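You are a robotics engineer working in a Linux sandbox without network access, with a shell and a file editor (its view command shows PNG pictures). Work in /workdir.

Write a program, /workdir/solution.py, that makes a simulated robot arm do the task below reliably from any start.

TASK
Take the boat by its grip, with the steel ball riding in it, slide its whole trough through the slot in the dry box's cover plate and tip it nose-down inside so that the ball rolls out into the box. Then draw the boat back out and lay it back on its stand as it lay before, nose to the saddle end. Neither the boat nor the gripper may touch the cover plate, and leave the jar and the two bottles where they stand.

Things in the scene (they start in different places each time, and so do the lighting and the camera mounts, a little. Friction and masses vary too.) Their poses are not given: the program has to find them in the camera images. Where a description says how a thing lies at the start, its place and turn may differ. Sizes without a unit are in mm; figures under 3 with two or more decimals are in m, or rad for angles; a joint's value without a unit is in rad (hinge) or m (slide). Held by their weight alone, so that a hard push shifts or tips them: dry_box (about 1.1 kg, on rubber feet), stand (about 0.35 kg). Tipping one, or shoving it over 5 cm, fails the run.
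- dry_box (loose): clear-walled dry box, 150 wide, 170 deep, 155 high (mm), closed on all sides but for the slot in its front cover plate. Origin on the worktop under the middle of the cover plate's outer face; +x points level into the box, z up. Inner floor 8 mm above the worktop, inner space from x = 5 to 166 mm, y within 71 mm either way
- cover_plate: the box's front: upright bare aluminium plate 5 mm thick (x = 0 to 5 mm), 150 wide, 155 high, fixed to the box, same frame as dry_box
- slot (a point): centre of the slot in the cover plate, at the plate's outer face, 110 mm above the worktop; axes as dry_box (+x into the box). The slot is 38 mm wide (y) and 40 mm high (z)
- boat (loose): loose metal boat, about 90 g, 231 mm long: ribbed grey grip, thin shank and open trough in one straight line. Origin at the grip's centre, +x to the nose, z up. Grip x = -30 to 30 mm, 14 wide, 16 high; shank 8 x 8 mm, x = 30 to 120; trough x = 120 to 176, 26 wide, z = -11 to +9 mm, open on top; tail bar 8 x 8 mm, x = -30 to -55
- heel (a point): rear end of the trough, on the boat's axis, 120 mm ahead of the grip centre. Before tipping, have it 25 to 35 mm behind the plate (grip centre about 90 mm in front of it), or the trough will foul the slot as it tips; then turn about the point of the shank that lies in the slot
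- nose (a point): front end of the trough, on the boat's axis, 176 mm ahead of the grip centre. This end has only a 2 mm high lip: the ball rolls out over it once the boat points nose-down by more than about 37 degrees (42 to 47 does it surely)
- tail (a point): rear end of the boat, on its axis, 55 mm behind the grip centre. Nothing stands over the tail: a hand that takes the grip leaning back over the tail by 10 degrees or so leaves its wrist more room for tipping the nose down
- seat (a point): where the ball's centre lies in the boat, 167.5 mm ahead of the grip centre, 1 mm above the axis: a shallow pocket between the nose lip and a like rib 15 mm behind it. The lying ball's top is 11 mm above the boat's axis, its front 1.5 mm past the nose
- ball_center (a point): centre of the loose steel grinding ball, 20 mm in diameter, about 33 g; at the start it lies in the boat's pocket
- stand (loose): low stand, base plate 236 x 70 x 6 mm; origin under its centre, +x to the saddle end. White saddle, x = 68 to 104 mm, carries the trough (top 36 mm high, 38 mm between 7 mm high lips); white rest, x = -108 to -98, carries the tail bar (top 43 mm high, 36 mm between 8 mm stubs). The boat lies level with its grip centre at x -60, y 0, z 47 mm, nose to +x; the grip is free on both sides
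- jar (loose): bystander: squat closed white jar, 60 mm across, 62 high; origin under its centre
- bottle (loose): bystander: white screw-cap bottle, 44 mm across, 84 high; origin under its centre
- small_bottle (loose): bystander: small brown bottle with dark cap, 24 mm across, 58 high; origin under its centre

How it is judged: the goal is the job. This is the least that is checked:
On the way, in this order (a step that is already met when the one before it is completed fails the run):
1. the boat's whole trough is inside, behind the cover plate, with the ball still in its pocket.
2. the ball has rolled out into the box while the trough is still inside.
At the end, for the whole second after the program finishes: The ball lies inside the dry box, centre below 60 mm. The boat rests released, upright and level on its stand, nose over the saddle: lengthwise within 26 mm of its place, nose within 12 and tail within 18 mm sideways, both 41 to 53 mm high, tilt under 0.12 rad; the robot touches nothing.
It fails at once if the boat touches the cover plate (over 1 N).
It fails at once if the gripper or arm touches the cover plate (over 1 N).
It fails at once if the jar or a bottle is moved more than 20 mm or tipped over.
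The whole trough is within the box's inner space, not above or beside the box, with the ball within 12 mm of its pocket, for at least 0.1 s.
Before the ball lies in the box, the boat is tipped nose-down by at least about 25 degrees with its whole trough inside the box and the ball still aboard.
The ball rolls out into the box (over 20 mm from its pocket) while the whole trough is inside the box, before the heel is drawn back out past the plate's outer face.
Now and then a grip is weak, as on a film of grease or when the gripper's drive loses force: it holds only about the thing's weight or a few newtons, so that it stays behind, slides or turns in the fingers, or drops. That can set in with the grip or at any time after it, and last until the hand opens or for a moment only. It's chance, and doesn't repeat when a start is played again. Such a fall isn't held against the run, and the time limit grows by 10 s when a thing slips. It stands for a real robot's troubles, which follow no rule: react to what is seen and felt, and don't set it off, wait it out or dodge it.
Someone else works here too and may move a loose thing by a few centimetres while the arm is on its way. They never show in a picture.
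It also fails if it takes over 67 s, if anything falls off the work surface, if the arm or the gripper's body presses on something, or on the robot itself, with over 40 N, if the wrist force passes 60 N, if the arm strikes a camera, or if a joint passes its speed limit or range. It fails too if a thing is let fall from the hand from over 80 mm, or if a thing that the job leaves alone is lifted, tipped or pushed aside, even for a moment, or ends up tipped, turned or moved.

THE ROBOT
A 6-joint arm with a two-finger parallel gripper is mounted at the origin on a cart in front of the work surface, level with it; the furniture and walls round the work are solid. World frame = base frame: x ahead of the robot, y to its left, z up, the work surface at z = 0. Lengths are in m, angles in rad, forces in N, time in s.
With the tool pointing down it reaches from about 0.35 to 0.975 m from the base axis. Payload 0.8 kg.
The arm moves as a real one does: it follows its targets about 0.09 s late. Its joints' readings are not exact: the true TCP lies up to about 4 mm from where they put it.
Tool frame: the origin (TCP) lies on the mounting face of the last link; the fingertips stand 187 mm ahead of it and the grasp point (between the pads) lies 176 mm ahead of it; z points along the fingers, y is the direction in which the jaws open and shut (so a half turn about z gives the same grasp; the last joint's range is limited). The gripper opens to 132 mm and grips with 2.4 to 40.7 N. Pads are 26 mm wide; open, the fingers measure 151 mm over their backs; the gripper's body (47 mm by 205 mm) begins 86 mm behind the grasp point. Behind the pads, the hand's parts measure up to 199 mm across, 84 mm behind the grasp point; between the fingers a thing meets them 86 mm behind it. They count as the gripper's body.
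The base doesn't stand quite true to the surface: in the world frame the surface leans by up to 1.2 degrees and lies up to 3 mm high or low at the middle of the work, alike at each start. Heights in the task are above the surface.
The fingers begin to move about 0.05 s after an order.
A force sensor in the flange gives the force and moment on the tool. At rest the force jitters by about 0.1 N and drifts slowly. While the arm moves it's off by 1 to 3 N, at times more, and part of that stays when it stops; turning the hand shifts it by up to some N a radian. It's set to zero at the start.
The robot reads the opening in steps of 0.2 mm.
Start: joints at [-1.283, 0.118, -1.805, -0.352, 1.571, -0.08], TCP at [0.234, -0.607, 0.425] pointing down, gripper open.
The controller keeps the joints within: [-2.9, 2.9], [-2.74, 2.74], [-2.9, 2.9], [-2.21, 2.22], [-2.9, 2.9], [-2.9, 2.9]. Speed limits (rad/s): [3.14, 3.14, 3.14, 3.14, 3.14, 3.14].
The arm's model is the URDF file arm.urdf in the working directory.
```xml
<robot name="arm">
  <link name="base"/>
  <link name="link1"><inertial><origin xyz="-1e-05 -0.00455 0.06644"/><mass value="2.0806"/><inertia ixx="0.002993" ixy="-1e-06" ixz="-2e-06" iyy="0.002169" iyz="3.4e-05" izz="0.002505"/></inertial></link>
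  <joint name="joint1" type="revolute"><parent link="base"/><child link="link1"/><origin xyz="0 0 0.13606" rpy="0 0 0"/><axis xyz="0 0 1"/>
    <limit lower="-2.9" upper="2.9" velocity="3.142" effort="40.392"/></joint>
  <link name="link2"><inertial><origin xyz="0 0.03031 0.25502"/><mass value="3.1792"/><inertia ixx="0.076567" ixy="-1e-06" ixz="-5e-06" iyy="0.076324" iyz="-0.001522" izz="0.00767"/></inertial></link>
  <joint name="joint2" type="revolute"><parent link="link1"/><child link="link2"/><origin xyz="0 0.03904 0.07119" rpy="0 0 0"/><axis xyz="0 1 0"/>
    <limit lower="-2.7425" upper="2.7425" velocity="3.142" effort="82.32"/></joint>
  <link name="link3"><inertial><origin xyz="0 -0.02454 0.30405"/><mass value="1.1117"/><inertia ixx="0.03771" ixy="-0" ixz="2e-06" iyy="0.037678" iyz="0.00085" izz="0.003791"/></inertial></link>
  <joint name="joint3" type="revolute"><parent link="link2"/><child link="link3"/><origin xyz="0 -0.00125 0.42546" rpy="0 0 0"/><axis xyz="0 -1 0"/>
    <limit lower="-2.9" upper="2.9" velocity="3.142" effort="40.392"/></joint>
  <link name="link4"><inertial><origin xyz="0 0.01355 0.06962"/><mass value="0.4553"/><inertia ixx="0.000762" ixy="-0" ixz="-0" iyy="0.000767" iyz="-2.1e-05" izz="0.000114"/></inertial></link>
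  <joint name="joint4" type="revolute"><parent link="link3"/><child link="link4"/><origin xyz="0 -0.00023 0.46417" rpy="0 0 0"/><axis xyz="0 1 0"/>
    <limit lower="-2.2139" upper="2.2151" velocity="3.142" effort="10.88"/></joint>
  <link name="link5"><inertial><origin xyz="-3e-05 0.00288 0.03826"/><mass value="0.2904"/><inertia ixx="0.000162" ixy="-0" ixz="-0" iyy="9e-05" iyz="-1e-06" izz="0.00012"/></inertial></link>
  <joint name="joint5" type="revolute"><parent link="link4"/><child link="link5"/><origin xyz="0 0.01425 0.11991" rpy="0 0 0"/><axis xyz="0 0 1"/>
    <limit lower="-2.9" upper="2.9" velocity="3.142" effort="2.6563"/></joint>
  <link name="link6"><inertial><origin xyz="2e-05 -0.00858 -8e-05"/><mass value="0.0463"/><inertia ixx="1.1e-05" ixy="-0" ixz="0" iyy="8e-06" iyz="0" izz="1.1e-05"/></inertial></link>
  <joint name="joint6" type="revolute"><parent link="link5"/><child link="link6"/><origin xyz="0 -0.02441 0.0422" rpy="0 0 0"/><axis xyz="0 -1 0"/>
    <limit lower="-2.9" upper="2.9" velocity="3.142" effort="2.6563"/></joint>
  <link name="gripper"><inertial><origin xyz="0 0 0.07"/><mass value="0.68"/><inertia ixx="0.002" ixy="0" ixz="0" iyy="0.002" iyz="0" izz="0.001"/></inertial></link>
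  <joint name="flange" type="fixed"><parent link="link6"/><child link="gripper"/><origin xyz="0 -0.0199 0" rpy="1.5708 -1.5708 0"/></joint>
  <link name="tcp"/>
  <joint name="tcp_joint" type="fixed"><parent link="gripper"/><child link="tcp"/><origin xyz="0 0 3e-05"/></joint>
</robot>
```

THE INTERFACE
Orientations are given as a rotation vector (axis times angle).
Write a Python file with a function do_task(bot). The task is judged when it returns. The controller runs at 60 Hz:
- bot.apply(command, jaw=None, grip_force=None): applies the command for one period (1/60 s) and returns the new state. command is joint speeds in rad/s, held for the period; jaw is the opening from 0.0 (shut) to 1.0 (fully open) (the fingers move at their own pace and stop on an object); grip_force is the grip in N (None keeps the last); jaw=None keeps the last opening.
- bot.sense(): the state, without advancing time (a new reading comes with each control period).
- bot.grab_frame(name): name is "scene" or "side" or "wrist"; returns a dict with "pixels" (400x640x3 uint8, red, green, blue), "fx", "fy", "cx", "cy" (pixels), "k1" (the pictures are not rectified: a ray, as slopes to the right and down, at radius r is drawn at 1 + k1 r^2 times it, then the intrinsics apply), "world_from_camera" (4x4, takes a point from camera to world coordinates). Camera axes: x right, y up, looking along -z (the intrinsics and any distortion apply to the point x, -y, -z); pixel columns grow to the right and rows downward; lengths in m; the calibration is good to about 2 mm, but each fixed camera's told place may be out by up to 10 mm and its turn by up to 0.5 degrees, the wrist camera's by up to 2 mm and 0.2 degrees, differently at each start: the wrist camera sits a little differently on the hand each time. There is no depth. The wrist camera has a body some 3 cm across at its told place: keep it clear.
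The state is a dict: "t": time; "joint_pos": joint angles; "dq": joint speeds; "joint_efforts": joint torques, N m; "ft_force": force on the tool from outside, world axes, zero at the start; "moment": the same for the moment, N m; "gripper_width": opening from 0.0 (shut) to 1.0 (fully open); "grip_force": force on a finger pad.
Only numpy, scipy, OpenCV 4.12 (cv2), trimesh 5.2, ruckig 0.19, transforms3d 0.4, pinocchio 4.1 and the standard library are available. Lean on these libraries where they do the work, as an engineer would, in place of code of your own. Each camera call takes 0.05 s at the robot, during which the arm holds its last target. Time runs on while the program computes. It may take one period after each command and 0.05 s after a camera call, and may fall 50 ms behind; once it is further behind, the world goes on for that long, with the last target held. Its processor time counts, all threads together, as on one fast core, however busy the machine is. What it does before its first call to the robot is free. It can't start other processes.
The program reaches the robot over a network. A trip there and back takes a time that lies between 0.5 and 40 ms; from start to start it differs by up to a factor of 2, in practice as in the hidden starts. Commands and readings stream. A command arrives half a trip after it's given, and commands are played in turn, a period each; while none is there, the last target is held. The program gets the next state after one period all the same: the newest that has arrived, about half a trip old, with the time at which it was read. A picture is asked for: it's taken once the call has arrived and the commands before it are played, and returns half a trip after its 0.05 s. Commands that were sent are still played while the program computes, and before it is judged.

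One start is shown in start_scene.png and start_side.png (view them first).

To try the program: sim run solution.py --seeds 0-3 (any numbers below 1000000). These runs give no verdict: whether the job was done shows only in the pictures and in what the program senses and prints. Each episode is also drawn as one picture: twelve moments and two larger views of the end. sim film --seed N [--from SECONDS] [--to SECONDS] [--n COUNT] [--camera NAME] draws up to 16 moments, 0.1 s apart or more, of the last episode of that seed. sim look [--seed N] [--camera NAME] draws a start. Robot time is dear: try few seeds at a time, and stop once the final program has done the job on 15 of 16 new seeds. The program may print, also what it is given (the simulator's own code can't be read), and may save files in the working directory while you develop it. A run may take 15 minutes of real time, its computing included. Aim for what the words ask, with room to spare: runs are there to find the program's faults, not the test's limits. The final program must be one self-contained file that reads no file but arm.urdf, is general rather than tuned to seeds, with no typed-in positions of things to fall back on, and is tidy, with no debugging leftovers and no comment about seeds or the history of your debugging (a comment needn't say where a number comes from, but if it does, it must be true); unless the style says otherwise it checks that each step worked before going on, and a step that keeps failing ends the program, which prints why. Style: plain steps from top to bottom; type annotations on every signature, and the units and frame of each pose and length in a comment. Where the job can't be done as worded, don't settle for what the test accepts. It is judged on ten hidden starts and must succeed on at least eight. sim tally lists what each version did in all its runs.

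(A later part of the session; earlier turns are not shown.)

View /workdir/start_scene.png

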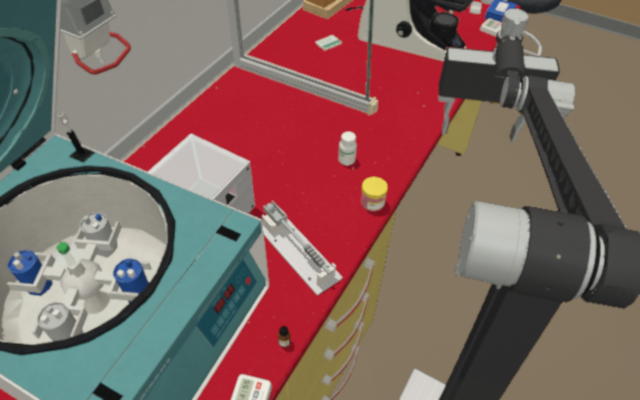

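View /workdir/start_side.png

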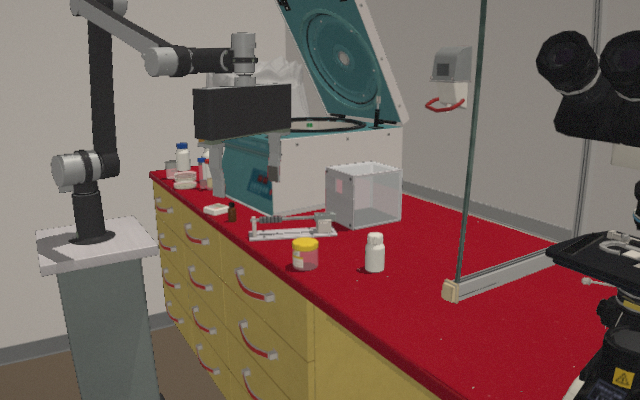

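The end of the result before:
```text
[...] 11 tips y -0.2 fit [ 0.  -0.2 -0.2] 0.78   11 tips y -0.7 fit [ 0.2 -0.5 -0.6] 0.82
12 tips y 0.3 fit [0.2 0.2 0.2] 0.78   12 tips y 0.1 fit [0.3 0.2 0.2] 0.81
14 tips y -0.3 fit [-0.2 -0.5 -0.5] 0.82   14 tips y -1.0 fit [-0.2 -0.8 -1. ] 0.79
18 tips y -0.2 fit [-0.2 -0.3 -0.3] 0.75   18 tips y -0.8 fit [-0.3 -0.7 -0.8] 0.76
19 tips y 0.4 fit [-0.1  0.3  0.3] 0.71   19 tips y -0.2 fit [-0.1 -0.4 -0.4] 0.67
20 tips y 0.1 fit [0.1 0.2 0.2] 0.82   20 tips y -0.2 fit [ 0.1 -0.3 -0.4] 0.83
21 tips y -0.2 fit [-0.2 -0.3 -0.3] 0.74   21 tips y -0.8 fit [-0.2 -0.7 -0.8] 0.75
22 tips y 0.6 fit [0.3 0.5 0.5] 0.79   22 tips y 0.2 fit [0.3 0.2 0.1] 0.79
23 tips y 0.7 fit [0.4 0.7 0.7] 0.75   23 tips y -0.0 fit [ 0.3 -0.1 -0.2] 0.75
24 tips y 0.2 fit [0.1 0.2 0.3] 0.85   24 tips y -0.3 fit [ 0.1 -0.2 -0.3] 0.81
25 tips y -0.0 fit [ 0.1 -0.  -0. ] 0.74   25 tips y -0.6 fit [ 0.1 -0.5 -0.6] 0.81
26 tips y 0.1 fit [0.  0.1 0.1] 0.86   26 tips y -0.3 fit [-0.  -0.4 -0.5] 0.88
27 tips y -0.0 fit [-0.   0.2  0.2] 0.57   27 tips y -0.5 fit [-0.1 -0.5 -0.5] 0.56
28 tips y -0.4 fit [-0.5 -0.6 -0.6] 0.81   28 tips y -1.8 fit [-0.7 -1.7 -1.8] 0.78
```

```bash
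cd /workdir && cat -n solution.py | sed -n 1,420p
```

```bash
cd /workdir && cat -n solution.py | sed -n '421,$p' | head -c 29000
```

```bash
cd /workdir && wc solution.py; cat dev/inj.json; cat dev/rec.py; ls dev dev/r; sim tally
```

```text
     1	"""Tip a steel ball from a boat into a dry box through its slot, then lay the boat back on its stand.
     2	
     3	Lengths are in m and angles in rad unless marked otherwise. A pose is a 4x4 matrix, in the world
     4	frame unless marked otherwise. The hand frame is the tool frame moved to the grasp point; the slot,
     5	stand and boat frames are those of the task.
     6	"""
     7	from collections import deque
     8	from dataclasses import dataclass
     9	from typing import Any, Callable, Iterable
    10	
    11	import cv2
    12	import numpy as np
    13	import pinocchio as pin
    14	from ruckig import InputParameter, Ruckig, Trajectory
    15	from scipy.optimize import least_squares
    16	from scipy.spatial.transform import Rotation
    17	
    18	Array = np.ndarray
    19	inv = np.linalg.inv
    20	MM = 0.001  # m
    21	DEG = np.pi / 180  # rad
    22	X, Y, Z = np.eye(3)
    23	
    24	
    25	class StepFailed(Exception):
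    26	    """A step did not work and cannot be put right."""
    27	
    28	
    29	class Slipped(Exception):
    30	    """The boat has moved in the fingers or left them."""
    31	
    32	
    33	# ---------------------------------------------------------------- poses
    34	
    35	def pose(x: float = 0, y: float = 0, z: float = 0, yaw: float = 0, pitch: float = 0, roll: float = 0) -> Array:
    36	    """A shift (m), then turns about z, the new y and the new x (rad; positive pitch is nose-down)."""
    37	    out = np.eye(4)
    38	    out[:3, :3] = pin.rpy.rpyToMatrix(roll, pitch, yaw)
    39	    out[:3, 3] = x, y, z
    40	    return out
    41	
    42	
    43	def nudged(frame: Array, step: Array) -> Array:
    44	    """`frame` after a shift (m) and a rotation vector (rad), both in its own axes."""
    45	    change = np.eye(4)
    46	    change[:3, :3] = pin.exp3(step[3:])
    47	    change[:3, 3] = step[:3]
    48	    return frame @ change
    49	
    50	
    51	def offset(start: Array, end: Array) -> Array:
    52	    """The shift (m) and rotation vector (rad), in the axes of `start`, that take it to `end`."""
    53	    change = inv(start) @ end
    54	    return np.concatenate([change[:3, 3], pin.log3(change[:3, :3])])
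    55	
    56	
    57	def place(frame: Array, points: Array) -> Array:
    58	    """Points (m) given in `frame`, expressed in that frame's parent."""
    59	    return points @ frame[:3, :3].T + frame[:3, 3]
    60	
    61	
    62	def apart(one: Array, other: Array, points: Array) -> float:
    63	    """Furthest (m) that any of a thing's points (own frame, m) differs between two of its poses."""
    64	    return float(np.linalg.norm(place(one, points) - place(other, points), axis=1).max())
    65	
    66	
    67	def heading(frame: Array) -> float:
    68	    """Direction of a pose's x axis about its parent's z axis (rad)."""
    69	    return float(np.arctan2(frame[1, 0], frame[0, 0]))
    70	
    71	
    72	# ---------------------------------------------------------------- what the things look like
    73	
    74	# Kinds of line: a step that is brighter on its inner side, any step, a dark line, a bright line.
    75	STEP, ANY_STEP, GROOVE, RIDGE = range(4)
    76	
    77	
    78	@dataclass
    79	class Shape:
    80	    """Visible features of a thing, in its own frame (m)."""
    81	    points: Array  # points on its lines
    82	    along: Array  # direction of the line at each point
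    83	    inward: Array  # direction towards the line's inner side
    84	    kind: Array  # kind of line at each point
    85	    screws: Array  # centres of dark screw heads
    86	
    87	
    88	def shape(lines: list[tuple], screws: list[tuple]) -> Shape:
    89	    """Build a Shape from lines (start in mm, end in mm, samples, inward, kind) and screws (mm)."""
    90	    rows = []
    91	    for start, end, count, inward, kind in lines:
    92	        run = np.subtract(end, start)
    93	        rows += [((start + s * run) * MM, run / np.linalg.norm(run), inward, kind)
    94	                 for s in (np.arange(count) + 0.5) / count]
    95	    return Shape(*(np.array(column) for column in zip(*rows)), np.reshape(screws, (-1, 3)) * MM)
    96	
    97	
    98	SIDES = (-1, 1)
    99	STAND = shape(  # stand frame: outline of the base plate
   100	    [((-118, 35 * s, 6), (118, 35 * s, 6), 20, -s * Y, STEP) for s in SIDES]
   101	    + [((118, 26 * s, 6), (118, 35 * s, 6), 3, -X, STEP) for s in SIDES]
   102	    + [((-118, 24 * s, 6), (-118, 35 * s, 6), 3, X, STEP) for s in SIDES],
   103	    [(x, 25 * s, 6.5) for x in (-78, 50) for s in SIDES])
   104	PLATE = shape(  # slot frame: outline of the cover plate and of the slot
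   105	    [((0, -75, -110), (0, 75, -110), 14, Z, STEP), ((0, -75, 45), (0, 75, 45), 10, Z, STEP),
   106	     ((0, -17, 20), (0, 17, 20), 6, Z, ANY_STEP)]
   107	    + [((0, 75 * s, -110), (0, 75 * s, 45), 8, -s * Y, ANY_STEP) for s in SIDES]
   108	    + [((0, 19 * s, -14), (0, 19 * s, 18), 5, s * Y, ANY_STEP) for s in SIDES],
   109	    [(-1, 63 * s, z) for s in SIDES for z in (-98, 33)])
   110	BOAT = shape(  # boat frame: ribs and end of the grip, shank, heel and walls of the trough
   111	    [((x, -5, 8), (x, 5, 8), 3, X, GROOVE) for x in range(-20, 21, 10)]
   112	    + [((30, -5, 8), (30, 5, 8), 3, X, ANY_STEP), ((120, -11, 9), (120, 11, 9), 8, X, STEP)]
   113	    + [((12, 7 * s, 8), (28, 7 * s, 8), 3, -s * Y, ANY_STEP) for s in SIDES]
   114	    + [((36, 4 * s, 4), (112, 4 * s, 4), 10, -s * Y, ANY_STEP) for s in SIDES]
   115	    + [((124, 12.2 * s, 9), (174, 12.2 * s, 9), 10, -s * Y, RIDGE) for s in SIDES], [])
   116	NOSE, HEEL = 0.176, 0.120  # boat frame, m along x
   117	BALL_RADIUS = 0.010  # m
   118	# The centrifuge beside the box. Origin on the worktop under its front right corner, +x along its side.
   119	CENTRIFUGE_TOP = 0.243  # m above the worktop
   120	CENTRIFUGE = shape(
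   121	    [((0, 0, 20), (300, 0, 20), 24, Y, STEP), ((0, 0, 20), (0, 160, 20), 16, X, STEP),
   122	     ((0, 0, 60), (0, 0, 220), 8, X, STEP), ((0, 0, 241), (240, 0, 241), 8, Y, STEP)], [])
   123	
   124	# How far a fitted pose is expected to lie from its guess, in the thing's frame: x, y, z (m) and turns about them (rad).
   125	ON_WORKTOP = np.array([0.03, 0.03, 0.004, 0.012, 0.012, 0.2])
   126	SHIFTED = np.array([0.03, 0.03, 0.0002, 0.001, 0.001, 0.2])  # seen before, so its height and tilt are known
   127	ON_STAND = np.array([0.01, 0.01, 0.0003, 0.002, 0.002, 0.05])
   128	IN_HAND = np.array([0.002, 0.002, 0.0005, 0.002, 0.05, 0.02])
   129	SWUNG = np.array([0.005, 0.002, 0.005, 0.01, 0.1, 0.03])
   130	
   131	
   132	# ---------------------------------------------------------------- finding things in pictures
   133	
   134	class Picture:
   135	    """One camera frame and its calibration."""
   136	
   137	    def __init__(self, frame: dict[str, Any]) -> None:
   138	        self.rgb = frame["pixels"].astype(np.float32)
   139	        self.green = self.rgb[..., 1].copy()  # the worktop is red, so things stand out in this channel
   140	        self.camera = np.array(frame["world_from_camera"])  # pose, m
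   141	        self.focal = np.array([frame["fx"], frame["fy"]])  # pixels
   142	        self.centre = np.array([frame["cx"], frame["cy"]])  # pixels
   143	        self.k1 = float(frame["k1"])
   144	
   145	    def project(self, points: Array) -> Array:
   146	        """Pixels (column, row) of world points (m)."""
   147	        x, y, z = np.moveaxis((points - self.camera[:3, 3]) @ self.camera[:3, :3], -1, 0)
   148	        depth = np.maximum(-z, MM)
   149	        gain = (1 + self.k1 * np.minimum((x * x + y * y) / depth**2, 2.0)) / depth
   150	        return np.stack([x * gain * self.focal[0] + self.centre[0], self.centre[1] - y * gain * self.focal[1]], -1)
   151	
   152	    def scale(self, points: Array) -> Array:
   153	        """Pixels per metre at world points (m)."""
   154	        return self.focal[0] / np.linalg.norm(points - self.camera[:3, 3], axis=-1)
   155	
   156	
   157	def sample(image: Array, pixels: Array) -> Array:
   158	    """Bilinear samples at an (n, m, 2) array of pixels; NaN outside the image."""
   159	    return cv2.remap(image, pixels.astype(np.float32), None, cv2.INTER_LINEAR,
   160	                     borderMode=cv2.BORDER_CONSTANT, borderValue=(np.nan,) * 4)
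   161	
   162	
   163	def search(picture: Picture, thing: Shape, around: Array, reach: float, turn: float) -> list[Array]:
   164	    """The poses within `reach` (m) and `turn` (rad) of `around` that best match an outline, best first."""
   165	    step = 8 * MM
   166	    axis = np.arange(-reach, reach + MM, step)
   167	    shifts = np.stack(np.meshgrid(axis, axis, [0.0]), -1).reshape(-1, 1, 3) @ around[:3, :3].T
   168	    shade = cv2.GaussianBlur(np.log(picture.green + 40), (0, 0), 1.0)
   169	    points, inward, kind = thing.points[::2], thing.inward[::2], thing.kind[::2]
   170	    found = []
   171	    for yaw in np.arange(-turn, turn + DEG, 4 * DEG):
   172	        frame = around @ pose(yaw=yaw)
   173	        inner, outer = (sample(shade, picture.project(place(frame, points + s * step * inward) + shifts))
   174	                        for s in (1, -1))
   175	        contrast = np.tanh(np.nan_to_num(inner - outer) / 0.8)
   176	        score = np.where(kind == ANY_STEP, abs(contrast), contrast).mean(1)
   177	        frame[:3, 3] += shifts[score.argmax(), 0]
   178	        found.append((score.max(), frame))
   179	    return [frame for _, frame in sorted(found, key=lambda item: -item[0])[:3]]
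   180	
   181	
   182	def find_lines(picture: Picture, thing: Shape, frame: Array, reach: float) -> tuple[Array, Array, Array]:
   183	    """Look across each line within `reach` (m): its points (own frame, m), their pixels and normals."""
   184	    world = place(frame, thing.points)
   185	    at = picture.project(world)
   186	    tangent = picture.project(place(frame, thing.points + MM * thing.along)) - at
   187	    tangent /= np.linalg.norm(tangent, axis=1, keepdims=True)
   188	    normal = tangent[:, ::-1] * [1, -1]
   189	    inward = picture.project(place(frame, thing.points + MM * thing.inward)) - at
   190	    normal *= np.where((normal * inward).sum(1, keepdims=True) < 0, -1, 1)
   191	
   192	    limit = np.maximum(reach * picture.scale(world), 1.5)[:, None]  # pixels
   193	    across = np.arange(-np.ceil(limit.max()) - 2, np.ceil(limit.max()) + 2.1, 0.5)  # pixels
   194	    line = at[:, None] + across[:, None] * normal[:, None]
   195	    profile = sum(sample(picture.green, line + k * tangent[:, None]) for k in (-1, 0, 1)) / 3
   196	    rise = profile[:, 5:-1] - profile[:, 1:-5]
   197	    dip = profile[:, 6:] + profile[:, :-6] - 2 * profile[:, 3:-3]
   198	    response = np.nan_to_num(np.choose(thing.kind[:, None], [rise, abs(rise), dip, -dip]))
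   199	
   200	    left, mid, right, across = response[:, :-2], response[:, 1:-1], response[:, 2:], across[4:-4]
   201	    peak = (mid >= left) & (mid > right) & (mid > 8) & (abs(across) <= limit)
   202	    merit = peak * np.sqrt(abs(mid)) * (1 - 0.5 * (across / limit) ** 2)
   203	    top = np.arange(len(at)), merit.argmax(1)
   204	    fine = 0.25 * (left - right)[top] / np.minimum((left - 2 * mid + right)[top], -1e-6)
   205	    hits = at + (across[top[1]] + fine)[:, None] * normal
   206	    seen = merit[top] > 0
   207	    return thing.points[seen], hits[seen], normal[seen]
   208	
   209	
   210	def find_screws(picture: Picture, thing: Shape, frame: Array, reach: float) -> tuple[Array, Array]:
   211	    """Look for each screw head within `reach` (m): those seen (own frame, m) and their pixels."""
   212	    screws, hits = [], []
   213	    for screw in thing.screws:
   214	        world = place(frame, screw)
   215	        at, scale = picture.project(world), picture.scale(world)
   216	        if at.min() < 6 * MM * scale:
   217	            continue
   218	        size = 2 * int(6 * MM * scale) + 3  # pixels, a little more than a head
   219	        half = int(reach * scale) + 2 * size
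   220	        grid = np.stack(np.meshgrid(*[np.arange(-half, half + 1.0)] * 2), -1)
   221	        patch = np.log(np.nan_to_num(sample(picture.green, at + grid)) + 40)
   222	        dark = cv2.morphologyEx(patch, cv2.MORPH_BLACKHAT, cv2.getStructuringElement(cv2.MORPH_ELLIPSE, (size, size)))
   223	        merit = cv2.GaussianBlur(dark, (0, 0), 2 * MM * scale) * (np.linalg.norm(grid, axis=-1) <= reach * scale + 1)
   224	        top = np.unravel_index(merit.argmax(), merit.shape)
   225	        if merit[top] < 0.06:
   226	            continue
   227	        labels = cv2.connectedComponents((dark >= 0.5 * dark[top]).astype(np.uint8))[1]
   228	        blob = labels == labels[top]
   229	        if dark[top] > 0 and np.ptp(grid[blob], axis=0).max() < 11 * MM * scale + 1:
   230	            screws.append(screw)
   231	            hits.append(at + np.average(grid[blob], axis=0, weights=dark[blob] - 0.4 * dark[top]))
   232	    return np.reshape(screws, (-1, 3)), np.reshape(hits, (-1, 2))
   233	
   234	
   235	@dataclass
   236	class Sighting:
   237	    """A thing's fitted pose and how well the picture bears it out."""
   238	    frame: Array  # pose, m
   239	    lines: float  # share of its line points found within a pixel
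   240	    screws: int  # number of its screws found within about a pixel
   241	
   242	    @property
   243	    def score(self) -> float:
   244	        """Both kinds of support in one figure."""
   245	        return self.lines + 0.1 * self.screws
   246	
   247	
   248	def best(sightings: Iterable[Sighting]) -> Sighting:
   249	    """The sighting with most support."""
   250	    return max(sightings, key=lambda seen: seen.score)
   251	
   252	
   253	def fit(picture: Picture, thing: Shape, guess: Array, spread: Array, reach: float = 10 * MM) -> Sighting:
   254	    """Refine the pose `guess`, which must put the thing's features within `reach` (m) of their place."""
   255	
   256	    def misfit(step: Array) -> tuple[Array, Array]:
   257	        """Errors (pixels) of the lines and screws, `step` spreads away from the guess."""
   258	        at = picture.project(place(nudged(guess, step * spread), np.vstack([points, screws])))
   259	        return ((at[:len(points)] - hits) * normals).sum(1), at[len(points):] - heads
   260	
   261	    def cost(step: Array) -> Array:
   262	        """Residuals under a Cauchy loss, and the pull towards the guess."""
   263	        line, screw = (np.sign(r) * soft * np.sqrt(np.log1p((r / soft) ** 2)) for r in misfit(step))
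   264	        return np.concatenate([line, 3 * screw.ravel(), step])
   265	
   266	    solution = np.zeros(6)
   267	    for radius in np.geomspace(reach, 2 * MM, 4):
   268	        frame = nudged(guess, solution * spread)
   269	        points, hits, normals = find_lines(picture, thing, frame, radius)
   270	        screws, heads = find_screws(picture, thing, frame, max(radius, 4 * MM))
   271	        soft = max(0.5, 150 * radius)  # pixels
   272	        solution = least_squares(cost, solution, xtol=1e-3, ftol=1e-3, max_nfev=12).x
   273	    line, screw = misfit(solution)
   274	    return Sighting(nudged(guess, solution * spread), float((abs(line) < 1).sum() / len(thing.points)),
   275	                    int((np.linalg.norm(screw, axis=1) < 1.2).sum()))
   276	
   277	
   278	def locate(picture: Picture, thing: Shape, around: Array, spread: Array = ON_WORKTOP,
   279	           reach: float = 0.072, turn: float = 20 * DEG) -> Sighting:
   280	    """Find a thing that stands on the worktop within `reach` (m) and `turn` (rad) of the pose `around`."""
   281	    guesses = [around] + search(picture, thing, around, reach, turn)
   282	    return best(fit(picture, thing, guess, spread) for guess in guesses)
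   283	
   284	
   285	def still_there(picture: Picture, thing: Shape, frame: Array) -> bool:
   286	    """Quick test of whether a thing's screws are where the pose `frame` (m) puts them."""
   287	    screws, heads = find_screws(picture, thing, frame, 5 * MM)
   288	    world = place(frame, screws)
   289	    error = np.linalg.norm(picture.project(world) - heads, axis=1) / picture.scale(world)  # m
   290	    return bool(len(error) and np.mean(error < 2 * MM) >= 0.5)
   291	
   292	
   293	def heel_at(picture: Picture, frame: Array) -> bool:
   294	    """Quick test of whether the trough's heel is where the boat's pose `frame` (m) puts it."""
   295	    points, _, _ = find_lines(picture, BOAT, frame, 2.5 * MM)
   296	    return bool(np.isclose(points[:, 0], HEEL).sum() >= 4)
   297	
   298	
   299	def wall_tips_contrast(picture: Picture, frame: Array) -> float:
   300	    """How clearly the trough's walls end where the boat's pose `frame` (m) says; they show even through the lid."""
   301	    along = 171, 172.5, 174, 178, 179.5, 181  # boat frame, mm: three short of the tips, three beyond
   302	    points = np.array([[(x, y * s, 9) for s in SIDES for x in along] for y in (12.2, 15.5)])
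   303	    on_wall, beside = sample(picture.green, picture.project(place(frame, points * MM)))
   304	    return float(np.nan_to_num(on_wall - beside) @ np.tile(np.repeat([1, -1], 3), 2) / 6)
   305	
   306	
   307	def ball_at(picture: Picture, centre: Array) -> bool:
   308	    """Whether the picture is shaded like the ball around a world point (m)."""
   309	    view = centre - picture.camera[:3, 3]
   310	    right = np.cross(view, picture.camera[:3, 1])
   311	    axes = np.array([axis / np.linalg.norm(axis) for axis in (right, np.cross(right, view))])
   312	    strip = np.array([(x, y) for x in range(-3, 4) for y in range(-6, 8)]) * MM  # the walls may shade its sides
   313	    green = np.nan_to_num(sample(picture.green, picture.project(centre + strip @ axes)[None])[0])
   314	    normals = np.c_[strip, np.sqrt(BALL_RADIUS**2 - (strip * strip).sum(1))] / BALL_RADIUS
   315	    basis = np.c_[normals, np.ones(len(strip))]
   316	    light = np.linalg.lstsq(basis, green, rcond=None)[0]
   317	    return bool(light[1] > 20 and np.median(abs(green - basis @ light)) < 5)  # lit from above, and smooth
   318	
   319	
   320	# ---------------------------------------------------------------- the robot
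   321	
   322	PERIOD = 1 / 60  # s
   323	START_JOINTS = np.array([-1.283, 0.118, -1.805, -0.352, 1.571, -0.08])  # rad, the controller's first target
   324	JOINT_RANGE = np.array([2.9, 2.74, 2.9, 2.21, 2.9, 2.9])  # rad, either way
   325	LAG = 6  # periods by which the readings trail the target
   326	CREEP = 0.2  # rad/s; only below this does the controller work off its own following error
   327	FRICTION = np.array([1.8, 4.2, 4.5, 1.4, 0.0, 0.0]) * 1e-3  # rad by which dry friction holds each joint back
   328	HAND_IN_TOOL = pose(z=0.176)  # tool frame, m
   329	JAW_SPAN = 0.132  # m
   330	GRIP_FORCE = 40.0  # N
   331	BUMP_FORCE = 18.0  # N, change of the wrist force that stops any move
   332	TURN_ARM = 0.25  # m; a turn is timed like a straight move of its angle times this
   333	# Points on the gripper's body (hand frame, m).
   334	BODY = np.array([(x, y, z) for x in (-23.5, 0, 23.5) for y in (-102.5, -80, -60, 60, 80, 102.5)
   335	                 for z in range(-84, -177, -13)]) * MM
   336	
   337	
   338	@dataclass(frozen=True)
   339	class Pace:
   340	    """Limits of one move."""
   341	    speed: float  # m/s
   342	    acceleration: float  # m/s^2
   343	    jerk: float  # m/s^3
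   344	    moment: float = np.inf  # N m, change of the wrist moment that stops the move
   345	
   346	
   347	TRAVEL = Pace(0.4, 1.2, 7.0)
   348	CARRY = Pace(0.2, 0.55, 3.3)
   349	APPROACH = Pace(0.11, 0.35, 2.0)
   350	EASE = Pace(0.04, 0.15, 0.9)
   351	SLIDE = Pace(0.04, 0.1, 0.6, moment=0.5)
   352	ROLL = Pace(0.09, 0.1, 0.6)
   353	TURN = Pace(0.1, 0.1, 0.1)  # starts so softly that the joints break away while they still creep
   354	
   355	
   356	class Robot:
   357	    """Streams smooth hand motions to the arm and takes pictures."""
   358	
   359	    def __init__(self, bot: Any) -> None:
   360	        self.model = pin.buildModelFromUrdf("arm.urdf")
   361	        self.data = self.model.createData()
   362	        self.tcp = self.model.getFrameId("tcp")
   363	        self.bot = bot
   364	        self.target = START_JOINTS.copy()  # rad, where the joints are meant to be
   365	        self.trim = np.zeros(6)  # rad, added to the target against friction
   366	        self.direction = np.zeros(6)  # -1 to 1, the way each joint last went
   367	        self.recent = deque([self.target], maxlen=LAG)  # the last targets, oldest first
   368	        self.state = bot.sense()
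   369	
   370	    def hand_at(self, joints: Array) -> Array:
   371	        """Pose of the hand (m) at the given joint angles (rad)."""
   372	        pin.framesForwardKinematics(self.model, self.data, joints)
   373	        return self.data.oMf[self.tcp].homogeneous @ HAND_IN_TOOL
   374	
   375	    def hand(self) -> Array:
   376	        """Pose of the hand (m) by the latest readings."""
   377	        return self.hand_at(self.state["joint_pos"])
   378	
   379	    def aim(self) -> Array:
   380	        """Pose of the hand (m) at its target."""
   381	        return self.hand_at(self.target)
   382	
   383	    def joints_for(self, hand: Array, seed: Array) -> Array:
   384	        """Joint angles (rad) near `seed` that put the hand at a pose (m)."""
   385	        joints, goal = seed.copy(), hand @ inv(HAND_IN_TOOL)
   386	        for _ in range(60):
   387	            error = offset(self.hand_at(joints) @ inv(HAND_IN_TOOL), goal)
   388	            if abs(error).max() < 1e-6:
   389	                return joints
   390	            step = np.linalg.solve(pin.computeFrameJacobian(self.model, self.data, joints, self.tcp), error)
   391	            joints += step * min(1.0, 0.3 / abs(step).max())
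   392	        raise StepFailed("a pose is out of the arm's reach")
   393	
   394	    def step(self, joints: Array) -> None:
   395	        """Move the target to the given joint angles (rad) in one period."""
   396	        change = joints - self.target
   397	        # At speed the trim integrates the following error; when creeping it hands over to the controller.
   398	        if abs(change).max() > CREEP * PERIOD:
   399	            trim = np.clip(self.trim + 4 * PERIOD * (self.recent[0] - self.state["joint_pos"]), -0.02, 0.02)
   400	        else:
   401	            trim = self.trim * (1 - 5 * PERIOD)
   402	        # A joint that reverses is helped across its friction at once.
   403	        direction = np.clip(self.direction + np.clip(change / 2e-4, -0.4, 0.4), -1, 1)
   404	        trim += FRICTION * (direction - self.direction)
   405	        self.state = self.bot.apply((change + trim - self.trim) / PERIOD)
   406	        self.target, self.trim, self.direction = joints, trim, direction
   407	        self.recent.append(joints)
   408	
   409	    def wait(self, seconds: float) -> None:
   410	        """Hold the target."""
   411	        for _ in range(round(seconds / PERIOD)):
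   412	            self.step(self.target)
   413	
   414	    def settle(self, within: float = 2.5 * MM) -> None:
   415	        """Wait, for a second at most, until the hand has stayed `within` (m) of its target for a moment."""
   416	        goal, calm = self.aim()[:3, 3], 0
   417	        for _ in range(round(1.0 / PERIOD)):
   418	            self.step(self.target)
   419	            calm = calm + 1 if np.linalg.norm(self.hand()[:3, 3] - goal) < within else 0
   420	            if calm >= 8:
```

```text
   421	                return
   422	
   423	    def follow(self, path: Callable[[float], Array], length: float, pace: Pace,
   424	               watch: Callable[[Picture], bool] | None = None, watched: float = 0.0) -> bool:
   425	        """Take the hand along the poses path(0..1), a way of `length` (m).
   426	
   427	        For the first `watched` (m) of it, `watch` is shown a wrist picture every few periods.
   428	        If it objects, the hand stops and the result is False.
   429	        """
   430	        if length < 0.01 * MM:
   431	            return True
   432	        limits, timing = InputParameter(1), Trajectory(1)
   433	        limits.target_position, limits.max_velocity = [length], [pace.speed]
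   434	        limits.max_acceleration, limits.max_jerk = [pace.acceleration], [pace.jerk]
   435	        Ruckig(1).calculate(limits, timing)
   436	        times = np.linspace(0, timing.duration, int(timing.duration / PERIOD) + 2)[1:]  # s
   437	        travel = [timing.at_time(time)[0][0] for time in times]  # m
   438	        plan = [self.target]
   439	        for distance in travel:
   440	            plan.append(self.joints_for(path(distance / length), plan[-1]))
   441	        if (np.abs(plan) > JOINT_RANGE - 0.025).any() or abs(np.diff(plan, axis=0)).max() > 2.5 * PERIOD:
   442	            raise StepFailed("a move would pass a joint's range or speed")
   443	
   444	        force, moment = self.state["ft_force"].copy(), self.state["moment"].copy()
   445	        for count, (distance, joints) in enumerate(zip(travel, plan[1:]), 1):
   446	            self.step(joints)
   447	            if (np.linalg.norm(self.state["ft_force"] - force) > BUMP_FORCE
   448	                    or np.linalg.norm(self.state["moment"] - moment) > pace.moment):
   449	                raise StepFailed("the hand or the boat ran into something")
   450	            if watch and count % 3 == 0 and distance < watched and not watch(self.glance()):
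   451	                return False
   452	        return True
   453	
   454	    def move(self, hand: Array, pace: Pace,
   455	             watch: Callable[[Picture], bool] | None = None, watched: float = 0.0) -> bool:
   456	        """Take the hand to a pose (m) in a straight line; see `follow`."""
   457	        start = self.aim()
   458	        change = offset(start, hand)
   459	        length = max(np.linalg.norm(change[:3]), TURN_ARM * np.linalg.norm(change[3:]))
   460	        return self.follow(lambda s: nudged(start, s * change), length, pace, watch, watched)
   461	
   462	    def rise_to(self, height: float, pace: Pace) -> None:
   463	        """Take the hand straight up to a world height (m), unless it is higher already."""
   464	        self.move(pose(z=max(height - self.aim()[2, 3], 0)) @ self.aim(), pace)
   465	
   466	    def set_jaws(self, opening: float, force: float = GRIP_FORCE) -> None:
   467	        """Order a jaw opening (m) and grip force (N)."""
   468	        self.state = self.bot.apply(np.zeros(6), jaw=opening / JAW_SPAN, grip_force=force)
   469	
   470	    def glance(self) -> Picture:
   471	        """A wrist picture, taken at once."""
   472	        picture = Picture(self.bot.grab_frame("wrist"))
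   473	        self.state = self.bot.sense()
   474	        return picture
   475	
   476	    def look(self) -> Picture:
   477	        """A wrist picture, taken when the arm has settled."""
   478	        self.settle()
   479	        return self.glance()
   480	
   481	
   482	# ---------------------------------------------------------------- planning
   483	# Throughout, `hold` is the pose of the hand in the boat frame (m), so that hand = boat @ hold.
   484	
   485	SEAT = np.array([0.1675, 0, 0.001])  # boat frame, m
   486	SADDLE_EDGE = pose(x=0.164, z=-0.011)  # boat frame, m: where the saddle's front edge meets the trough
   487	GRIP_WIDTH = 0.014  # m
   488	OPEN = 0.090  # m between the jaws
   489	BOAT_ON_STAND = pose(x=-0.060, z=0.047)  # stand frame, m
   490	# Stations over the boat's place, in the frame of the lying boat (m).
   491	HOVER = pose(x=-0.015, z=0.070)  # the open hand looks at the boat from here
   492	JUST_ABOVE = pose(x=-0.010, z=0.030)  # the held boat is clear of the saddle's lips
   493	HIGH_ABOVE = pose(x=-0.020, z=0.150)  # the held boat is higher than the box, the gripper than the centrifuge
   494	SLOT_HEIGHT = 0.110  # m above the worktop
   495	SLOT_MIDDLE = pose(x=2.5 * MM)  # slot frame, m: halfway through the plate
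   496	RAISED = pose(z=0.085)  # m above the slot's axis: as high as HIGH_ABOVE, with the whole plate in view
   497	# Distances (m) from the grip centre to the slot's middle.
   498	OUTSIDE = NOSE + 0.045  # before going in
   499	INSIDE = HEEL - 0.0325  # the heel is 30 mm behind the plate's inner face
   500	DRAWN_OUT = NOSE + 0.030
   501	TIPS = 44 * DEG, 47 * DEG  # nose-down angle at the first and at a second try
   502	
   503	
   504	@dataclass
   505	class Cell:
   506	    """Where things were last seen (poses, m)."""
   507	    stand: Array
   508	    slot: Array
   509	    centrifuge: Array
   510	
   511	
   512	def hand_on_boat(lean: float) -> Array:
   513	    """Pose of the hand in the boat frame (m) when it holds the grip, leaning back by `lean` (rad)."""
   514	    return pose(x=-6 * MM, pitch=-lean) @ np.diag([1.0, -1.0, -1.0, 1.0])
   515	
   516	
   517	def drooped(hold: Array, droop: float, drop: float = 0.0) -> Array:
   518	    """The hold (m) after the boat has turned nose-down by `droop` (rad) in the pads and slid down by `drop` (m)."""
   519	    return inv(pose(x=hold[0, 3], z=-drop, pitch=droop) @ pose(x=-hold[0, 3])) @ hold
   520	
   521	
   522	def choose_hold(robot: Robot, boat: Array) -> Array:
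   523	    """The hold for a boat at a pose (m): leaning back as far as the wrist allows, so that the camera sees ahead."""
   524	    for lean in np.arange(38, 19, -1) * DEG:
   525	        if abs(robot.joints_for(boat @ hand_on_boat(lean), robot.target)[3]) < JOINT_RANGE[3] - 0.15:
   526	            return hand_on_boat(lean)
   527	    raise StepFailed("the boat lies where the wrist cannot take it")
   528	
   529	
   530	def boat_in_slot(entry: Array, distance: float, tip: float = 0.0, roll: float = 0.0) -> Array:
   531	    """Pose of the boat (m) with its grip centre `distance` (m) short of the pose `entry`, turned about it (rad)."""
   532	    return entry @ pose(pitch=tip, roll=roll) @ pose(x=-distance)
   533	
   534	
   535	def distance_to(entry: Array, boat: Array) -> float:
   536	    """How far (m) the grip centre of a boat is short of the pose `entry`."""
   537	    return float(-(inv(entry) @ boat)[0, 3])
   538	
   539	
   540	def room_for_hand(hand: Array, cell: Cell) -> float:
   541	    """Gap (m) between the gripper's body and the centrifuge, with the hand at a pose (m)."""
   542	    x, y, z = place(inv(cell.centrifuge) @ hand, BODY).T
   543	    return float(np.max([-x, -y, z - CENTRIFUGE_TOP], axis=0).min())
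   544	
   545	
   546	def plan_entry(cell: Cell, hold: Array) -> Array:
   547	    """Pose (m) in the slot's middle along whose x axis the boat goes in.
   548	
   549	    It is square to the plate unless the gripper's wide body needs it skewed to pass the centrifuge.
   550	    """
   551	    for skew in np.arange(0, 37, 0.5) * DEG:
   552	        entry = cell.slot @ SLOT_MIDDLE @ pose(yaw=skew)
   553	        wanted = np.interp(skew / DEG, [8, 20, 30], [14, 6, 2]) * MM  # m; skew costs room in the slot
   554	        if all(room_for_hand(boat_in_slot(entry, distance) @ hold, cell) > wanted
   555	               for distance in np.linspace(INSIDE, OUTSIDE, 12)):
   556	            return entry
   557	    raise StepFailed("the box stands too near the centrifuge for the gripper to pass")
   558	
   559	
   560	def plan_roll(cell: Cell, entry: Array, hold: Array, tip: float) -> float:
   561	    """Least roll (rad) that keeps the gripper off the centrifuge while the boat tips (rad) about the pose `entry`."""
   562	    for roll in np.arange(0, 27, 2) * DEG:
   563	        if all(room_for_hand(boat_in_slot(entry, INSIDE, angle, roll) @ hold, cell) > 8 * MM
   564	               for angle in np.linspace(0, tip, 10)):
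   565	            return roll
   566	    raise StepFailed("the box stands too near the centrifuge to tip the boat")
   567	
   568	
   569	# ---------------------------------------------------------------- checks
   570	
   571	def trusted(seen: Sighting, name: str, least: float = 0.6) -> Array:
   572	    """The pose (m) of a sighting whose score is at least `least`."""
   573	    if seen.score < least:
   574	        raise StepFailed(f"cannot find the {name}")
   575	    return seen.frame
   576	
   577	
   578	def holding(robot: Robot) -> bool:
   579	    """Whether the jaws stand as wide as the boat's grip."""
   580	    return abs(robot.state["gripper_width"] * JAW_SPAN - GRIP_WIDTH) < 3 * MM
   581	
   582	
   583	def check_hold(robot: Robot, picture: Picture, hold: Array) -> Array:
   584	    """The hold as a picture just taken shows it; raises Slipped if the boat is not where `hold` puts it."""
   585	    expected = robot.hand() @ inv(hold)
   586	    seen = fit(picture, BOAT, expected, IN_HAND, 4 * MM)
   587	    if not holding(robot) or seen.lines < 0.6 or apart(seen.frame, expected, BOAT.points) > 4 * MM:
   588	        raise Slipped
   589	    return inv(seen.frame) @ robot.hand()
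   590	
   591	
   592	def droop_inside(robot: Robot, picture: Picture, hold: Array) -> float:
   593	    """How far (rad) the boat has turned in the fingers, by a picture just taken with the trough in the box."""
   594	    droops = np.arange(-1.5, 10, 0.25) * DEG
   595	    boats = [robot.hand() @ inv(drooped(hold, droop)) for droop in droops]
   596	    contrast = np.array([max(wall_tips_contrast(picture, boat @ pose(y=y * MM)) for y in np.arange(-2, 2.1, 0.5))
   597	                         for boat in boats])
   598	    # Other edges can pass for the tips, so the tips must also be missing from their old place.
   599	    missing = contrast[droops < 1.6 * DEG].max() < 0.3 * contrast.max()
   600	    return float(droops[contrast.argmax()]) if missing and contrast.max() > 10 else 0.0
   601	
   602	
   603	def ball_aboard(robot: Robot, hold: Array) -> bool:
   604	    """Look at the held boat and tell whether the ball lies in it."""
   605	    picture = robot.look()
   606	    boat = robot.hand() @ inv(check_hold(robot, picture, hold))
   607	    return ball_at(picture, place(boat, SEAT))
   608	
   609	
   610	# ---------------------------------------------------------------- the steps
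   611	
   612	def survey(robot: Robot) -> Cell:
   613	    """Spot the stand with the scene camera, then the slot and the centrifuge with the wrist camera above it."""
   614	    scene = Picture(robot.bot.grab_frame("scene"))
   615	    eye, back = scene.camera[:3, 3], scene.camera[:3, 2]
   616	    middle = pose(*(eye - back * eye[2] / back[2]))  # where the camera's axis meets the worktop
   617	    stand = locate(scene, STAND, middle, reach=0.24, turn=48 * DEG)
   618	    robot.set_jaws(0.010)  # open fingers would hide the centrifuge's corner
   619	    for height in (0.28, 0.34):  # m
   620	        x, y = stand.frame[:2, 3]
   621	        robot.move(pose(x - 0.07, y, height, heading(stand.frame) / 2) @ hand_on_boat(36 * DEG), TRAVEL)
   622	        picture = robot.look()
   623	        if stand.score < 0.8:
   624	            stand = best([stand, locate(picture, STAND, pose(x, y), reach=0.16, turn=48 * DEG)])
   625	        slot = locate(picture, PLATE, pose(x + 0.18, y, SLOT_HEIGHT), reach=0.2, turn=40 * DEG)
   626	        centrifuge = locate(picture, CENTRIFUGE, pose(x, y + 0.16), reach=0.16, turn=12 * DEG)
   627	        if stand.score > 0.6 and slot.screws >= 3 and centrifuge.lines > 0.7:
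   628	            break
   629	    return Cell(trusted(stand, "stand", 0.5), trusted(slot, "cover plate"), trusted(centrifuge, "centrifuge"))
   630	
   631	
   632	def view_boat(robot: Robot, cell: Cell) -> Array:
   633	    """Hover over the stand and update its pose; return the boat's pose (m)."""
   634	    robot.set_jaws(OPEN)
   635	    for _ in range(4):
   636	        expected = pose(*cell.stand[:2, 3], yaw=heading(cell.stand))
   637	        robot.move(expected @ BOAT_ON_STAND @ HOVER @ hand_on_boat(33 * DEG), CARRY)
   638	        picture = robot.look()
   639	        cell.stand = trusted(locate(picture, STAND, expected), "stand")
   640	        if apart(cell.stand, expected, STAND.screws) < 0.025:
   641	            guesses = [cell.stand @ BOAT_ON_STAND @ pose(x * MM, y * MM) for x in range(-24, 25, 8) for y in (-6, 0, 6)]
   642	            return trusted(best(fit(picture, BOAT, guess, ON_STAND, 5 * MM) for guess in guesses), "boat on its stand")
   643	    raise StepFailed("the stand does not stay put")
   644	
   645	
   646	def let_go(robot: Robot) -> None:
   647	    """Open the jaws and rise clear of the boat."""
   648	    robot.set_jaws(OPEN)
   649	    robot.wait(0.4)
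   650	    robot.move(pose(z=0.05) @ robot.aim(), CARRY)
   651	
   652	
   653	def grasp(robot: Robot, boat: Array) -> Array | None:
   654	    """Close the hand on the grip of the boat seen at a pose (m); return the hold, or None if it is not there."""
   655	    robot.move(boat @ choose_hold(robot, boat), APPROACH)
   656	    seen = fit(robot.look(), BOAT, boat, ON_STAND, 4 * MM)
   657	    if seen.lines < 0.6 or apart(seen.frame, boat, BOAT.points) > 3 * MM:
   658	        return None
   659	    robot.set_jaws(0.0)
   660	    robot.wait(0.5)
   661	    picture = robot.look()
   662	    seen = fit(picture, BOAT, seen.frame, ON_STAND, 5 * MM)  # the closing jaws centre the boat
   663	    return inv(seen.frame) @ robot.hand() if holding(robot) and seen.lines > 0.6 else None
   664	
   665	
   666	def lift(robot: Robot, hold: Array) -> Array:
   667	    """Lift the boat a little, see that it came along, then raise it; return the hold."""
   668	    boat = robot.aim() @ inv(hold)
   669	    robot.move(boat @ pose(z=0.015) @ hold, EASE)
   670	    hold = check_hold(robot, robot.look(), hold)
   671	    robot.move(boat @ HIGH_ABOVE @ hold, CARRY)
   672	    return hold
   673	
   674	
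   675	def line_up(robot: Robot, cell: Cell, hold: Array) -> Array:
   676	    """Measure the plate from close by, then bring the nose before the slot; return the hold."""
   677	    for _ in range(4):
   678	        expected = cell.slot
   679	        robot.move(boat_in_slot(plan_entry(cell, hold), OUTSIDE) @ RAISED @ hold, CARRY)
   680	        picture = robot.look()
   681	        hold = check_hold(robot, picture, hold)
   682	        cell.slot = trusted(locate(picture, PLATE, expected), "cover plate")
   683	        if apart(cell.slot, expected, PLATE.screws) < 0.015:
   684	            robot.move(boat_in_slot(plan_entry(cell, hold), OUTSIDE) @ hold, APPROACH)
   685	            return hold
   686	    raise StepFailed("the box does not stay put")
   687	
   688	
   689	def keep_on_axis(robot: Robot, cell: Cell, hold: Array) -> Array:
   690	    """Put the boat back on the slot's axis if the box has been moved or the boat has drooped; return the hold."""
   691	    for _ in range(4):
   692	        picture, droop = robot.look(), 0.0
   693	        distance = distance_to(plan_entry(cell, hold), robot.aim() @ inv(hold))
   694	        if distance > NOSE + 0.003:
   695	            check_hold(robot, picture, hold)
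   696	        elif not holding(robot):
   697	            raise StepFailed("the boat has dropped from the hand in the slot")
   698	        elif distance < HEEL - 0.020:
   699	            droop = droop_inside(robot, picture, hold)
   700	
   701	        if not still_there(picture, PLATE, cell.slot):
   702	            cell.slot = trusted(locate(picture, PLATE, cell.slot, SHIFTED), "cover plate", 0.45)
   703	        elif droop:
   704	            print(f"The boat drooped by {droop / DEG:.1f} degrees in the box; levelling it.")
   705	            hold = drooped(hold, droop)
   706	        else:
   707	            return hold
   708	
   709	        entry, boat = plan_entry(cell, hold), robot.aim() @ inv(hold)
   710	        distance = distance_to(entry, boat)
   711	        if NOSE - 0.010 < distance < NOSE + 0.020:  # the nose is at the plate: back away before going sideways
   712	            robot.move(boat @ pose(x=distance - NOSE - 0.020) @ hold, SLIDE)
   713	            distance = NOSE + 0.020
   714	        robot.move(boat_in_slot(entry, distance) @ hold, SLIDE)
   715	    raise StepFailed("the boat does not stay on the slot's axis")
   716	
   717	
   718	def slide(robot: Robot, cell: Cell, hold: Array, goal: float, watch_until: float) -> None:
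   719	    """Slide the boat along the slot's axis, watching the plate and the boat for the first part of the way.
   720	
   721	    `goal` and `watch_until` are distances (m) from the grip centre to the slot's middle.
   722	    """
   723	
   724	    def all_is_well(picture: Picture) -> bool:
   725	        """The box has not moved, nor has the boat in the fingers, as long as the plate does not hide it."""
   726	        boat = picture.camera @ boat_in_camera
   727	        hidden = distance_to(entry, boat) < NOSE + 0.005
   728	        return still_there(picture, PLATE, cell.slot) and (hidden or heel_at(picture, boat))
   729	
   730	    for _ in range(5):
   731	        hold = keep_on_axis(robot, cell, hold)
   732	        entry = plan_entry(cell, hold)
   733	        distance = distance_to(entry, robot.aim() @ inv(hold))
   734	        boat_in_camera = inv(robot.glance().camera) @ robot.hand() @ inv(hold)  # camera frame, m
   735	        watched = (watch_until - distance) * np.sign(goal - distance)  # m
   736	        if robot.move(boat_in_slot(entry, goal) @ hold, SLIDE, all_is_well, watched):
   737	            return
   738	    raise StepFailed("the way through the slot does not stay clear")
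   739	
   740	
   741	def tip_out(robot: Robot, cell: Cell, hold: Array, tip: float) -> Array:
   742	    """Tip the boat nose-down by `tip` (rad) about the shank in the slot, then level it; return the hold."""
   743	    hold = keep_on_axis(robot, cell, hold)
   744	    entry = plan_entry(cell, hold)
   745	    roll = plan_roll(cell, entry, hold, tip)
   746	    robot.move(boat_in_slot(entry, INSIDE) @ hold, SLIDE)
   747	    robot.move(boat_in_slot(entry, INSIDE, 0, roll) @ hold, ROLL)
   748	    robot.follow(lambda s: boat_in_slot(entry, INSIDE, s * tip, roll) @ hold, TURN_ARM * tip, TURN)
   749	    robot.wait(0.3)
   750	    robot.follow(lambda s: boat_in_slot(entry, INSIDE, (1 - s) * tip, roll) @ hold, TURN_ARM * tip, TURN)
   751	    robot.move(boat_in_slot(entry, INSIDE) @ hold, ROLL)
   752	    return hold
   753	
   754	
   755	def lay_down(robot: Robot, cell: Cell, hold: Array) -> None:
   756	    """Carry the boat to its stand and lower it into place."""
   757	    above = cell.stand @ BOAT_ON_STAND @ HIGH_ABOVE @ hold
   758	    robot.rise_to(above[2, 3], CARRY)
   759	    robot.move(above, CARRY)
   760	    check_hold(robot, robot.look(), hold)
   761	    for _ in range(5):
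   762	        expected = cell.stand
   763	        robot.move(expected @ BOAT_ON_STAND @ JUST_ABOVE @ hold, CARRY)
   764	        picture = robot.look()
   765	        hold = check_hold(robot, picture, hold)
   766	        cell.stand = trusted(locate(picture, STAND, expected, SHIFTED), "stand")
   767	        if apart(cell.stand, expected, STAND.screws) < 0.005 and robot.move(
   768	                cell.stand @ BOAT_ON_STAND @ hold, EASE, lambda view: still_there(view, STAND, cell.stand), 0.022):
   769	            robot.settle(1.0 * MM)
   770	            return
   771	    raise StepFailed("the stand does not stay put")
   772	
   773	
   774	def find_slipped_boat(robot: Robot, hold: Array) -> Array:
   775	    """Pose (m) of a boat that has turned or slid in the fingers since `hold` was measured."""
   776	    picture = robot.look()
   777	    guesses = [robot.hand() @ inv(drooped(hold, droop, drop))
   778	               for droop in np.arange(0, 91, 5) * DEG for drop in (0, 0.007, 0.014)]
   779	    return trusted(best(fit(picture, BOAT, guess, SWUNG, 6 * MM) for guess in guesses), "boat in the hand", 0.4)
   780	
   781	
   782	def set_down_slipped_boat(robot: Robot, cell: Cell, hold: Array) -> None:
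   783	    """Rest the drooping trough on the saddle and lower the grip round it, so that the boat turns back level."""
   784	    lying = cell.stand @ BOAT_ON_STAND
   785	
   786	    def hand_for(angle: float) -> Array:
   787	        """Pose of the hand (m) when the boat leans on the saddle's front edge, nose-down by `angle` (rad)."""
   788	        hand = lying @ hold
   789	        hand[:3, 3] = place(lying @ SADDLE_EDGE @ pose(pitch=angle) @ inv(SADDLE_EDGE), pads)
   790	        return hand
   791	
   792	    for _ in range(4):
   793	        if not holding(robot):
   794	            return
   795	        boat = find_slipped_boat(robot, hold)
   796	        pads = (inv(boat) @ robot.hand())[:3, 3]  # boat frame, m
   797	        droop = max(offset(robot.hand() @ inv(hold), boat)[4], 0.0)  # rad
   798	        if np.linalg.norm((hand_for(droop) - robot.aim())[:2, 3]) < 0.015:
   799	            robot.move(hand_for(droop), APPROACH)
   800	            robot.set_jaws(0.0, 10.0)  # loose enough for the boat to turn without pushing the stand
   801	            robot.follow(lambda s: hand_for((1 - s) * droop), NOSE * droop, APPROACH)
   802	            robot.settle()
   803	            return
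   804	        above = pose(z=0.04) @ hand_for(droop)
   805	        robot.rise_to(above[2, 3], APPROACH)
   806	        robot.move(pose(z=robot.aim()[2, 3] - above[2, 3]) @ above, APPROACH)
   807	    raise StepFailed("the boat keeps turning in the fingers")
   808	
   809	
   810	def pour(robot: Robot, cell: Cell, hold: Array, tip: float) -> None:
   811	    """Slide the lined-up trough into the box, tip it by `tip` (rad) and draw it out again."""
   812	    slide(robot, cell, hold, INSIDE, watch_until=NOSE - 0.025)
   813	    hold = tip_out(robot, cell, hold, tip)
   814	    slide(robot, cell, hold, DRAWN_OUT, watch_until=HEEL - 0.006)
   815	
   816	
   817	def do_job(robot: Robot) -> None:
   818	    """The whole job. After a slip the boat is set down on its stand and taken anew."""
   819	    cell = survey(robot)
   820	    tips = list(TIPS)  # rad, the tries at pouring that are left
   821	    poured = slipped = spilt = False
   822	    for _ in range(7):
   823	        boat = view_boat(robot, cell)
   824	        if poured and apart(boat, cell.stand @ BOAT_ON_STAND, BOAT.points) < 0.008:
   825	            return
   826	        if spilt:
   827	            raise StepFailed("the ball was spilt when the boat slipped")
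   828	        if not poured and not tips:
   829	            raise StepFailed("the ball does not roll out of the boat")
   830	
   831	        hold = grasp(robot, boat)
   832	        if hold is not None:
   833	            try:
   834	                hold = lift(robot, hold)
   835	                spilt = slipped and not poured and not ball_aboard(robot, hold)
   836	                while tips and not poured and not spilt:
   837	                    hold = line_up(robot, cell, hold)
   838	                    pour(robot, cell, hold, tips[0])
   839	                    del tips[0]
   840	                    poured = True  # stands if a slip cuts the next check short
   841	                    poured = not ball_aboard(robot, hold)
   842	                lay_down(robot, cell, hold)
   843	            except Slipped:
   844	                print(f"The boat slipped at {robot.state['t']:.1f} s; setting it down to take it anew.")
   845	                slipped = True
   846	                set_down_slipped_boat(robot, cell, hold)
   847	        let_go(robot)
   848	    raise StepFailed("cannot get a firm hold of the boat")
   849	
   850	
   851	def do_task(bot: Any) -> None:
   852	    """Entry point."""
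   853	    try:
   854	        do_job(Robot(bot))
   855	        print("Done: the ball has left the boat inside the box, and the boat lies on its stand.")
   856	    except StepFailed as failure:
   857	        print(f"Stopped: {failure}.")
```

```text
  857  5761 41962 solution.py
{}
import importlib.util, pickle, os, sys, traceback, json, numpy as np
from scipy.spatial.transform import Rotation
sp=importlib.util.spec_from_file_location('sol','/workdir/solution.py'); S=importlib.util.module_from_spec(sp); sys.modules['sol']=S; sp.loader.exec_module(S)
INJ=json.load(open('/workdir/dev/inj.json'))
class B:
    def __init__(s,b): s.b=b; s.log=[]; s.fr=[]; s.k=0; s.t0=None; s.force=40; s.done=False; s.ev=[]
    def sense(s): return s.b.sense()
    def apply(s,c,jaw=None,grip_force=None):
        t=s.b.sense()['t']
        if grip_force is not None: s.force=grip_force
        if s.t0 is not None and not s.done and t>=s.t0:
            if t>s.t0+INJ['for'] or (jaw or 0)>.3: s.done=True; grip_force=s.force
            else: grip_force=2.4
        st=s.b.apply(c,jaw=jaw,grip_force=grip_force); s.log.append((s.log[-1][0] if s.log else S.START_JOINTS,st)); return st
    def grab_frame(s,n):
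        f=s.b.grab_frame(n); g=dict(f); s.k+=1; g['name']=n; g['s']=s.b.sense()
        moving=len(s.log)>1 and abs(s.log[-1][0]-s.log[-2][0]).max()>1e-7
        if (not moving or s.k%15==0) and len(s.fr)<50: s.fr.append(g)
        return f
def do_task(bot):
    b=B(bot); T=lambda:'%.1f'%bot.sense()['t']
    def wrap(name,post=None,pre=None):
        f=getattr(S,name)
        def g(*a,**k):
            if pre: pre(*a)
            r=f(*a,**k)
            if post: post(r,*a)
            return r
        setattr(S,name,g)
    st=S.Robot.step
    def step(self,j): st(self,j); b.log[-1]=(j,b.log[-1][1])
    S.Robot.step=step
    eul=lambda f:'%s %s'%((f[:3,3]*1000).round(1).tolist(),np.degrees(Rotation.from_matrix(f[:3,:3]).as_euler('ZYX')).round(1).tolist())
    wrap('plan_entry',pre=lambda c,h:b.ev.append((bot.sense()['t'],c.slot,c.centrifuge,h)))
    wrap('trusted',pre=lambda s,n,*a:print(T(),n,eul(s.frame),round(s.lines,2),s.screws))
    wrap('plan_roll',lambda r,c,e,*a:print(T(),'roll %.0f skew %.0f'%(np.degrees(r),np.degrees(S.heading(e)-S.heading(c.slot)))))
    wrap('check_hold',lambda r,rb,p,h:print('h%.1f'%(1000*S.apart(np.linalg.inv(r),np.linalg.inv(h),S.BOAT.points)),end=' '))
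    wrap('still_there',lambda r,*a:r or print(T(),'MOVED')); wrap('heel_at',lambda r,*a:r or print(T(),'BOAT?')); wrap('ball_at',lambda r,*a:print('ball',r,end=' '))
    if INJ.get('in'):
        def arm(*a):
            if b.t0 is None: b.t0=bot.sense()['t']+INJ['after']; print('inject at',b.t0)
        wrap(INJ['in'],pre=arm)
    try: S.do_task(b)
    except Exception: print(traceback.format_exc())
    n=len(os.listdir('/workdir/dev/r')); print('rec',n)
    b.fr[0]['ev']=b.ev; pickle.dump((b.fr,b.log),open('/workdir/dev/r/%d.pkl'%n,'wb'))
dev:
a.py
arm.urdf
c.py
cal.py
cases.pkl
cases2.pkl
d
e.py
inj.json
k.py
m.py
p0.pkl
p0.py
p1.pkl
p1.py
p2.py
r
rec.py
res.pkl
t1.py
t2.py
t3.py
t4.py
t5.py
t6.py
t7.py
t8.py
v.py
vis.py

dev/r:
0.pkl
1.pkl
10.pkl
11.pkl
12.pkl
13.pkl
14.pkl
15.pkl
16.pkl
17.pkl
18.pkl
19.pkl
2.pkl
20.pkl
21.pkl
22.pkl
23.pkl
24.pkl
25.pkl
26.pkl
27.pkl
28.pkl
3.pkl
4.pkl
5.pkl
6.pkl
7.pkl
8.pkl
9.pkl
version 1, dev/p0.py: 1 runs, on seeds 1; peak wrist force 0 N, highest fall 0 mm, largest shift of a thing to be left alone 0 mm
version 2, dev/p1.py: 1 runs, on seeds 1; peak wrist force 2 N, highest fall 0 mm, largest shift of a thing to be left alone 0 mm
version 3, dev/p2.py: 10 runs, on seeds 2-11; peak wrist force 3 N, highest fall 0 mm, largest shift of a thing to be left alone 0 mm
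version 4, dev/rec.py: 5 runs, on seeds 4-8; peak wrist force 3 N, highest fall 24 mm, largest shift of a thing to be left alone 0 mm
version 5, dev/rec.py: 4 runs, on seeds 8-11; peak wrist force 5 N, highest fall 27 mm, largest shift of a thing to be left alone 0 mm
version 6, dev/rec.py: 4 runs, on seeds 5-6,8-9; peak wrist force 2 N, highest fall 17 mm, largest shift of a thing to be left alone 0 mm
version 7, dev/rec.py: 9 runs, on seeds 5,12-19; peak wrist force 6 N, highest fall 124 mm, largest shift of a thing to be left alone 0 mm
version 8, dev/rec.py: 11 runs, on seeds 18,20-21,100-107; peak wrist force 3 N, highest fall 25 mm, largest shift of a thing to be left alone 0 mm
The program as it stands hasn't run.
```

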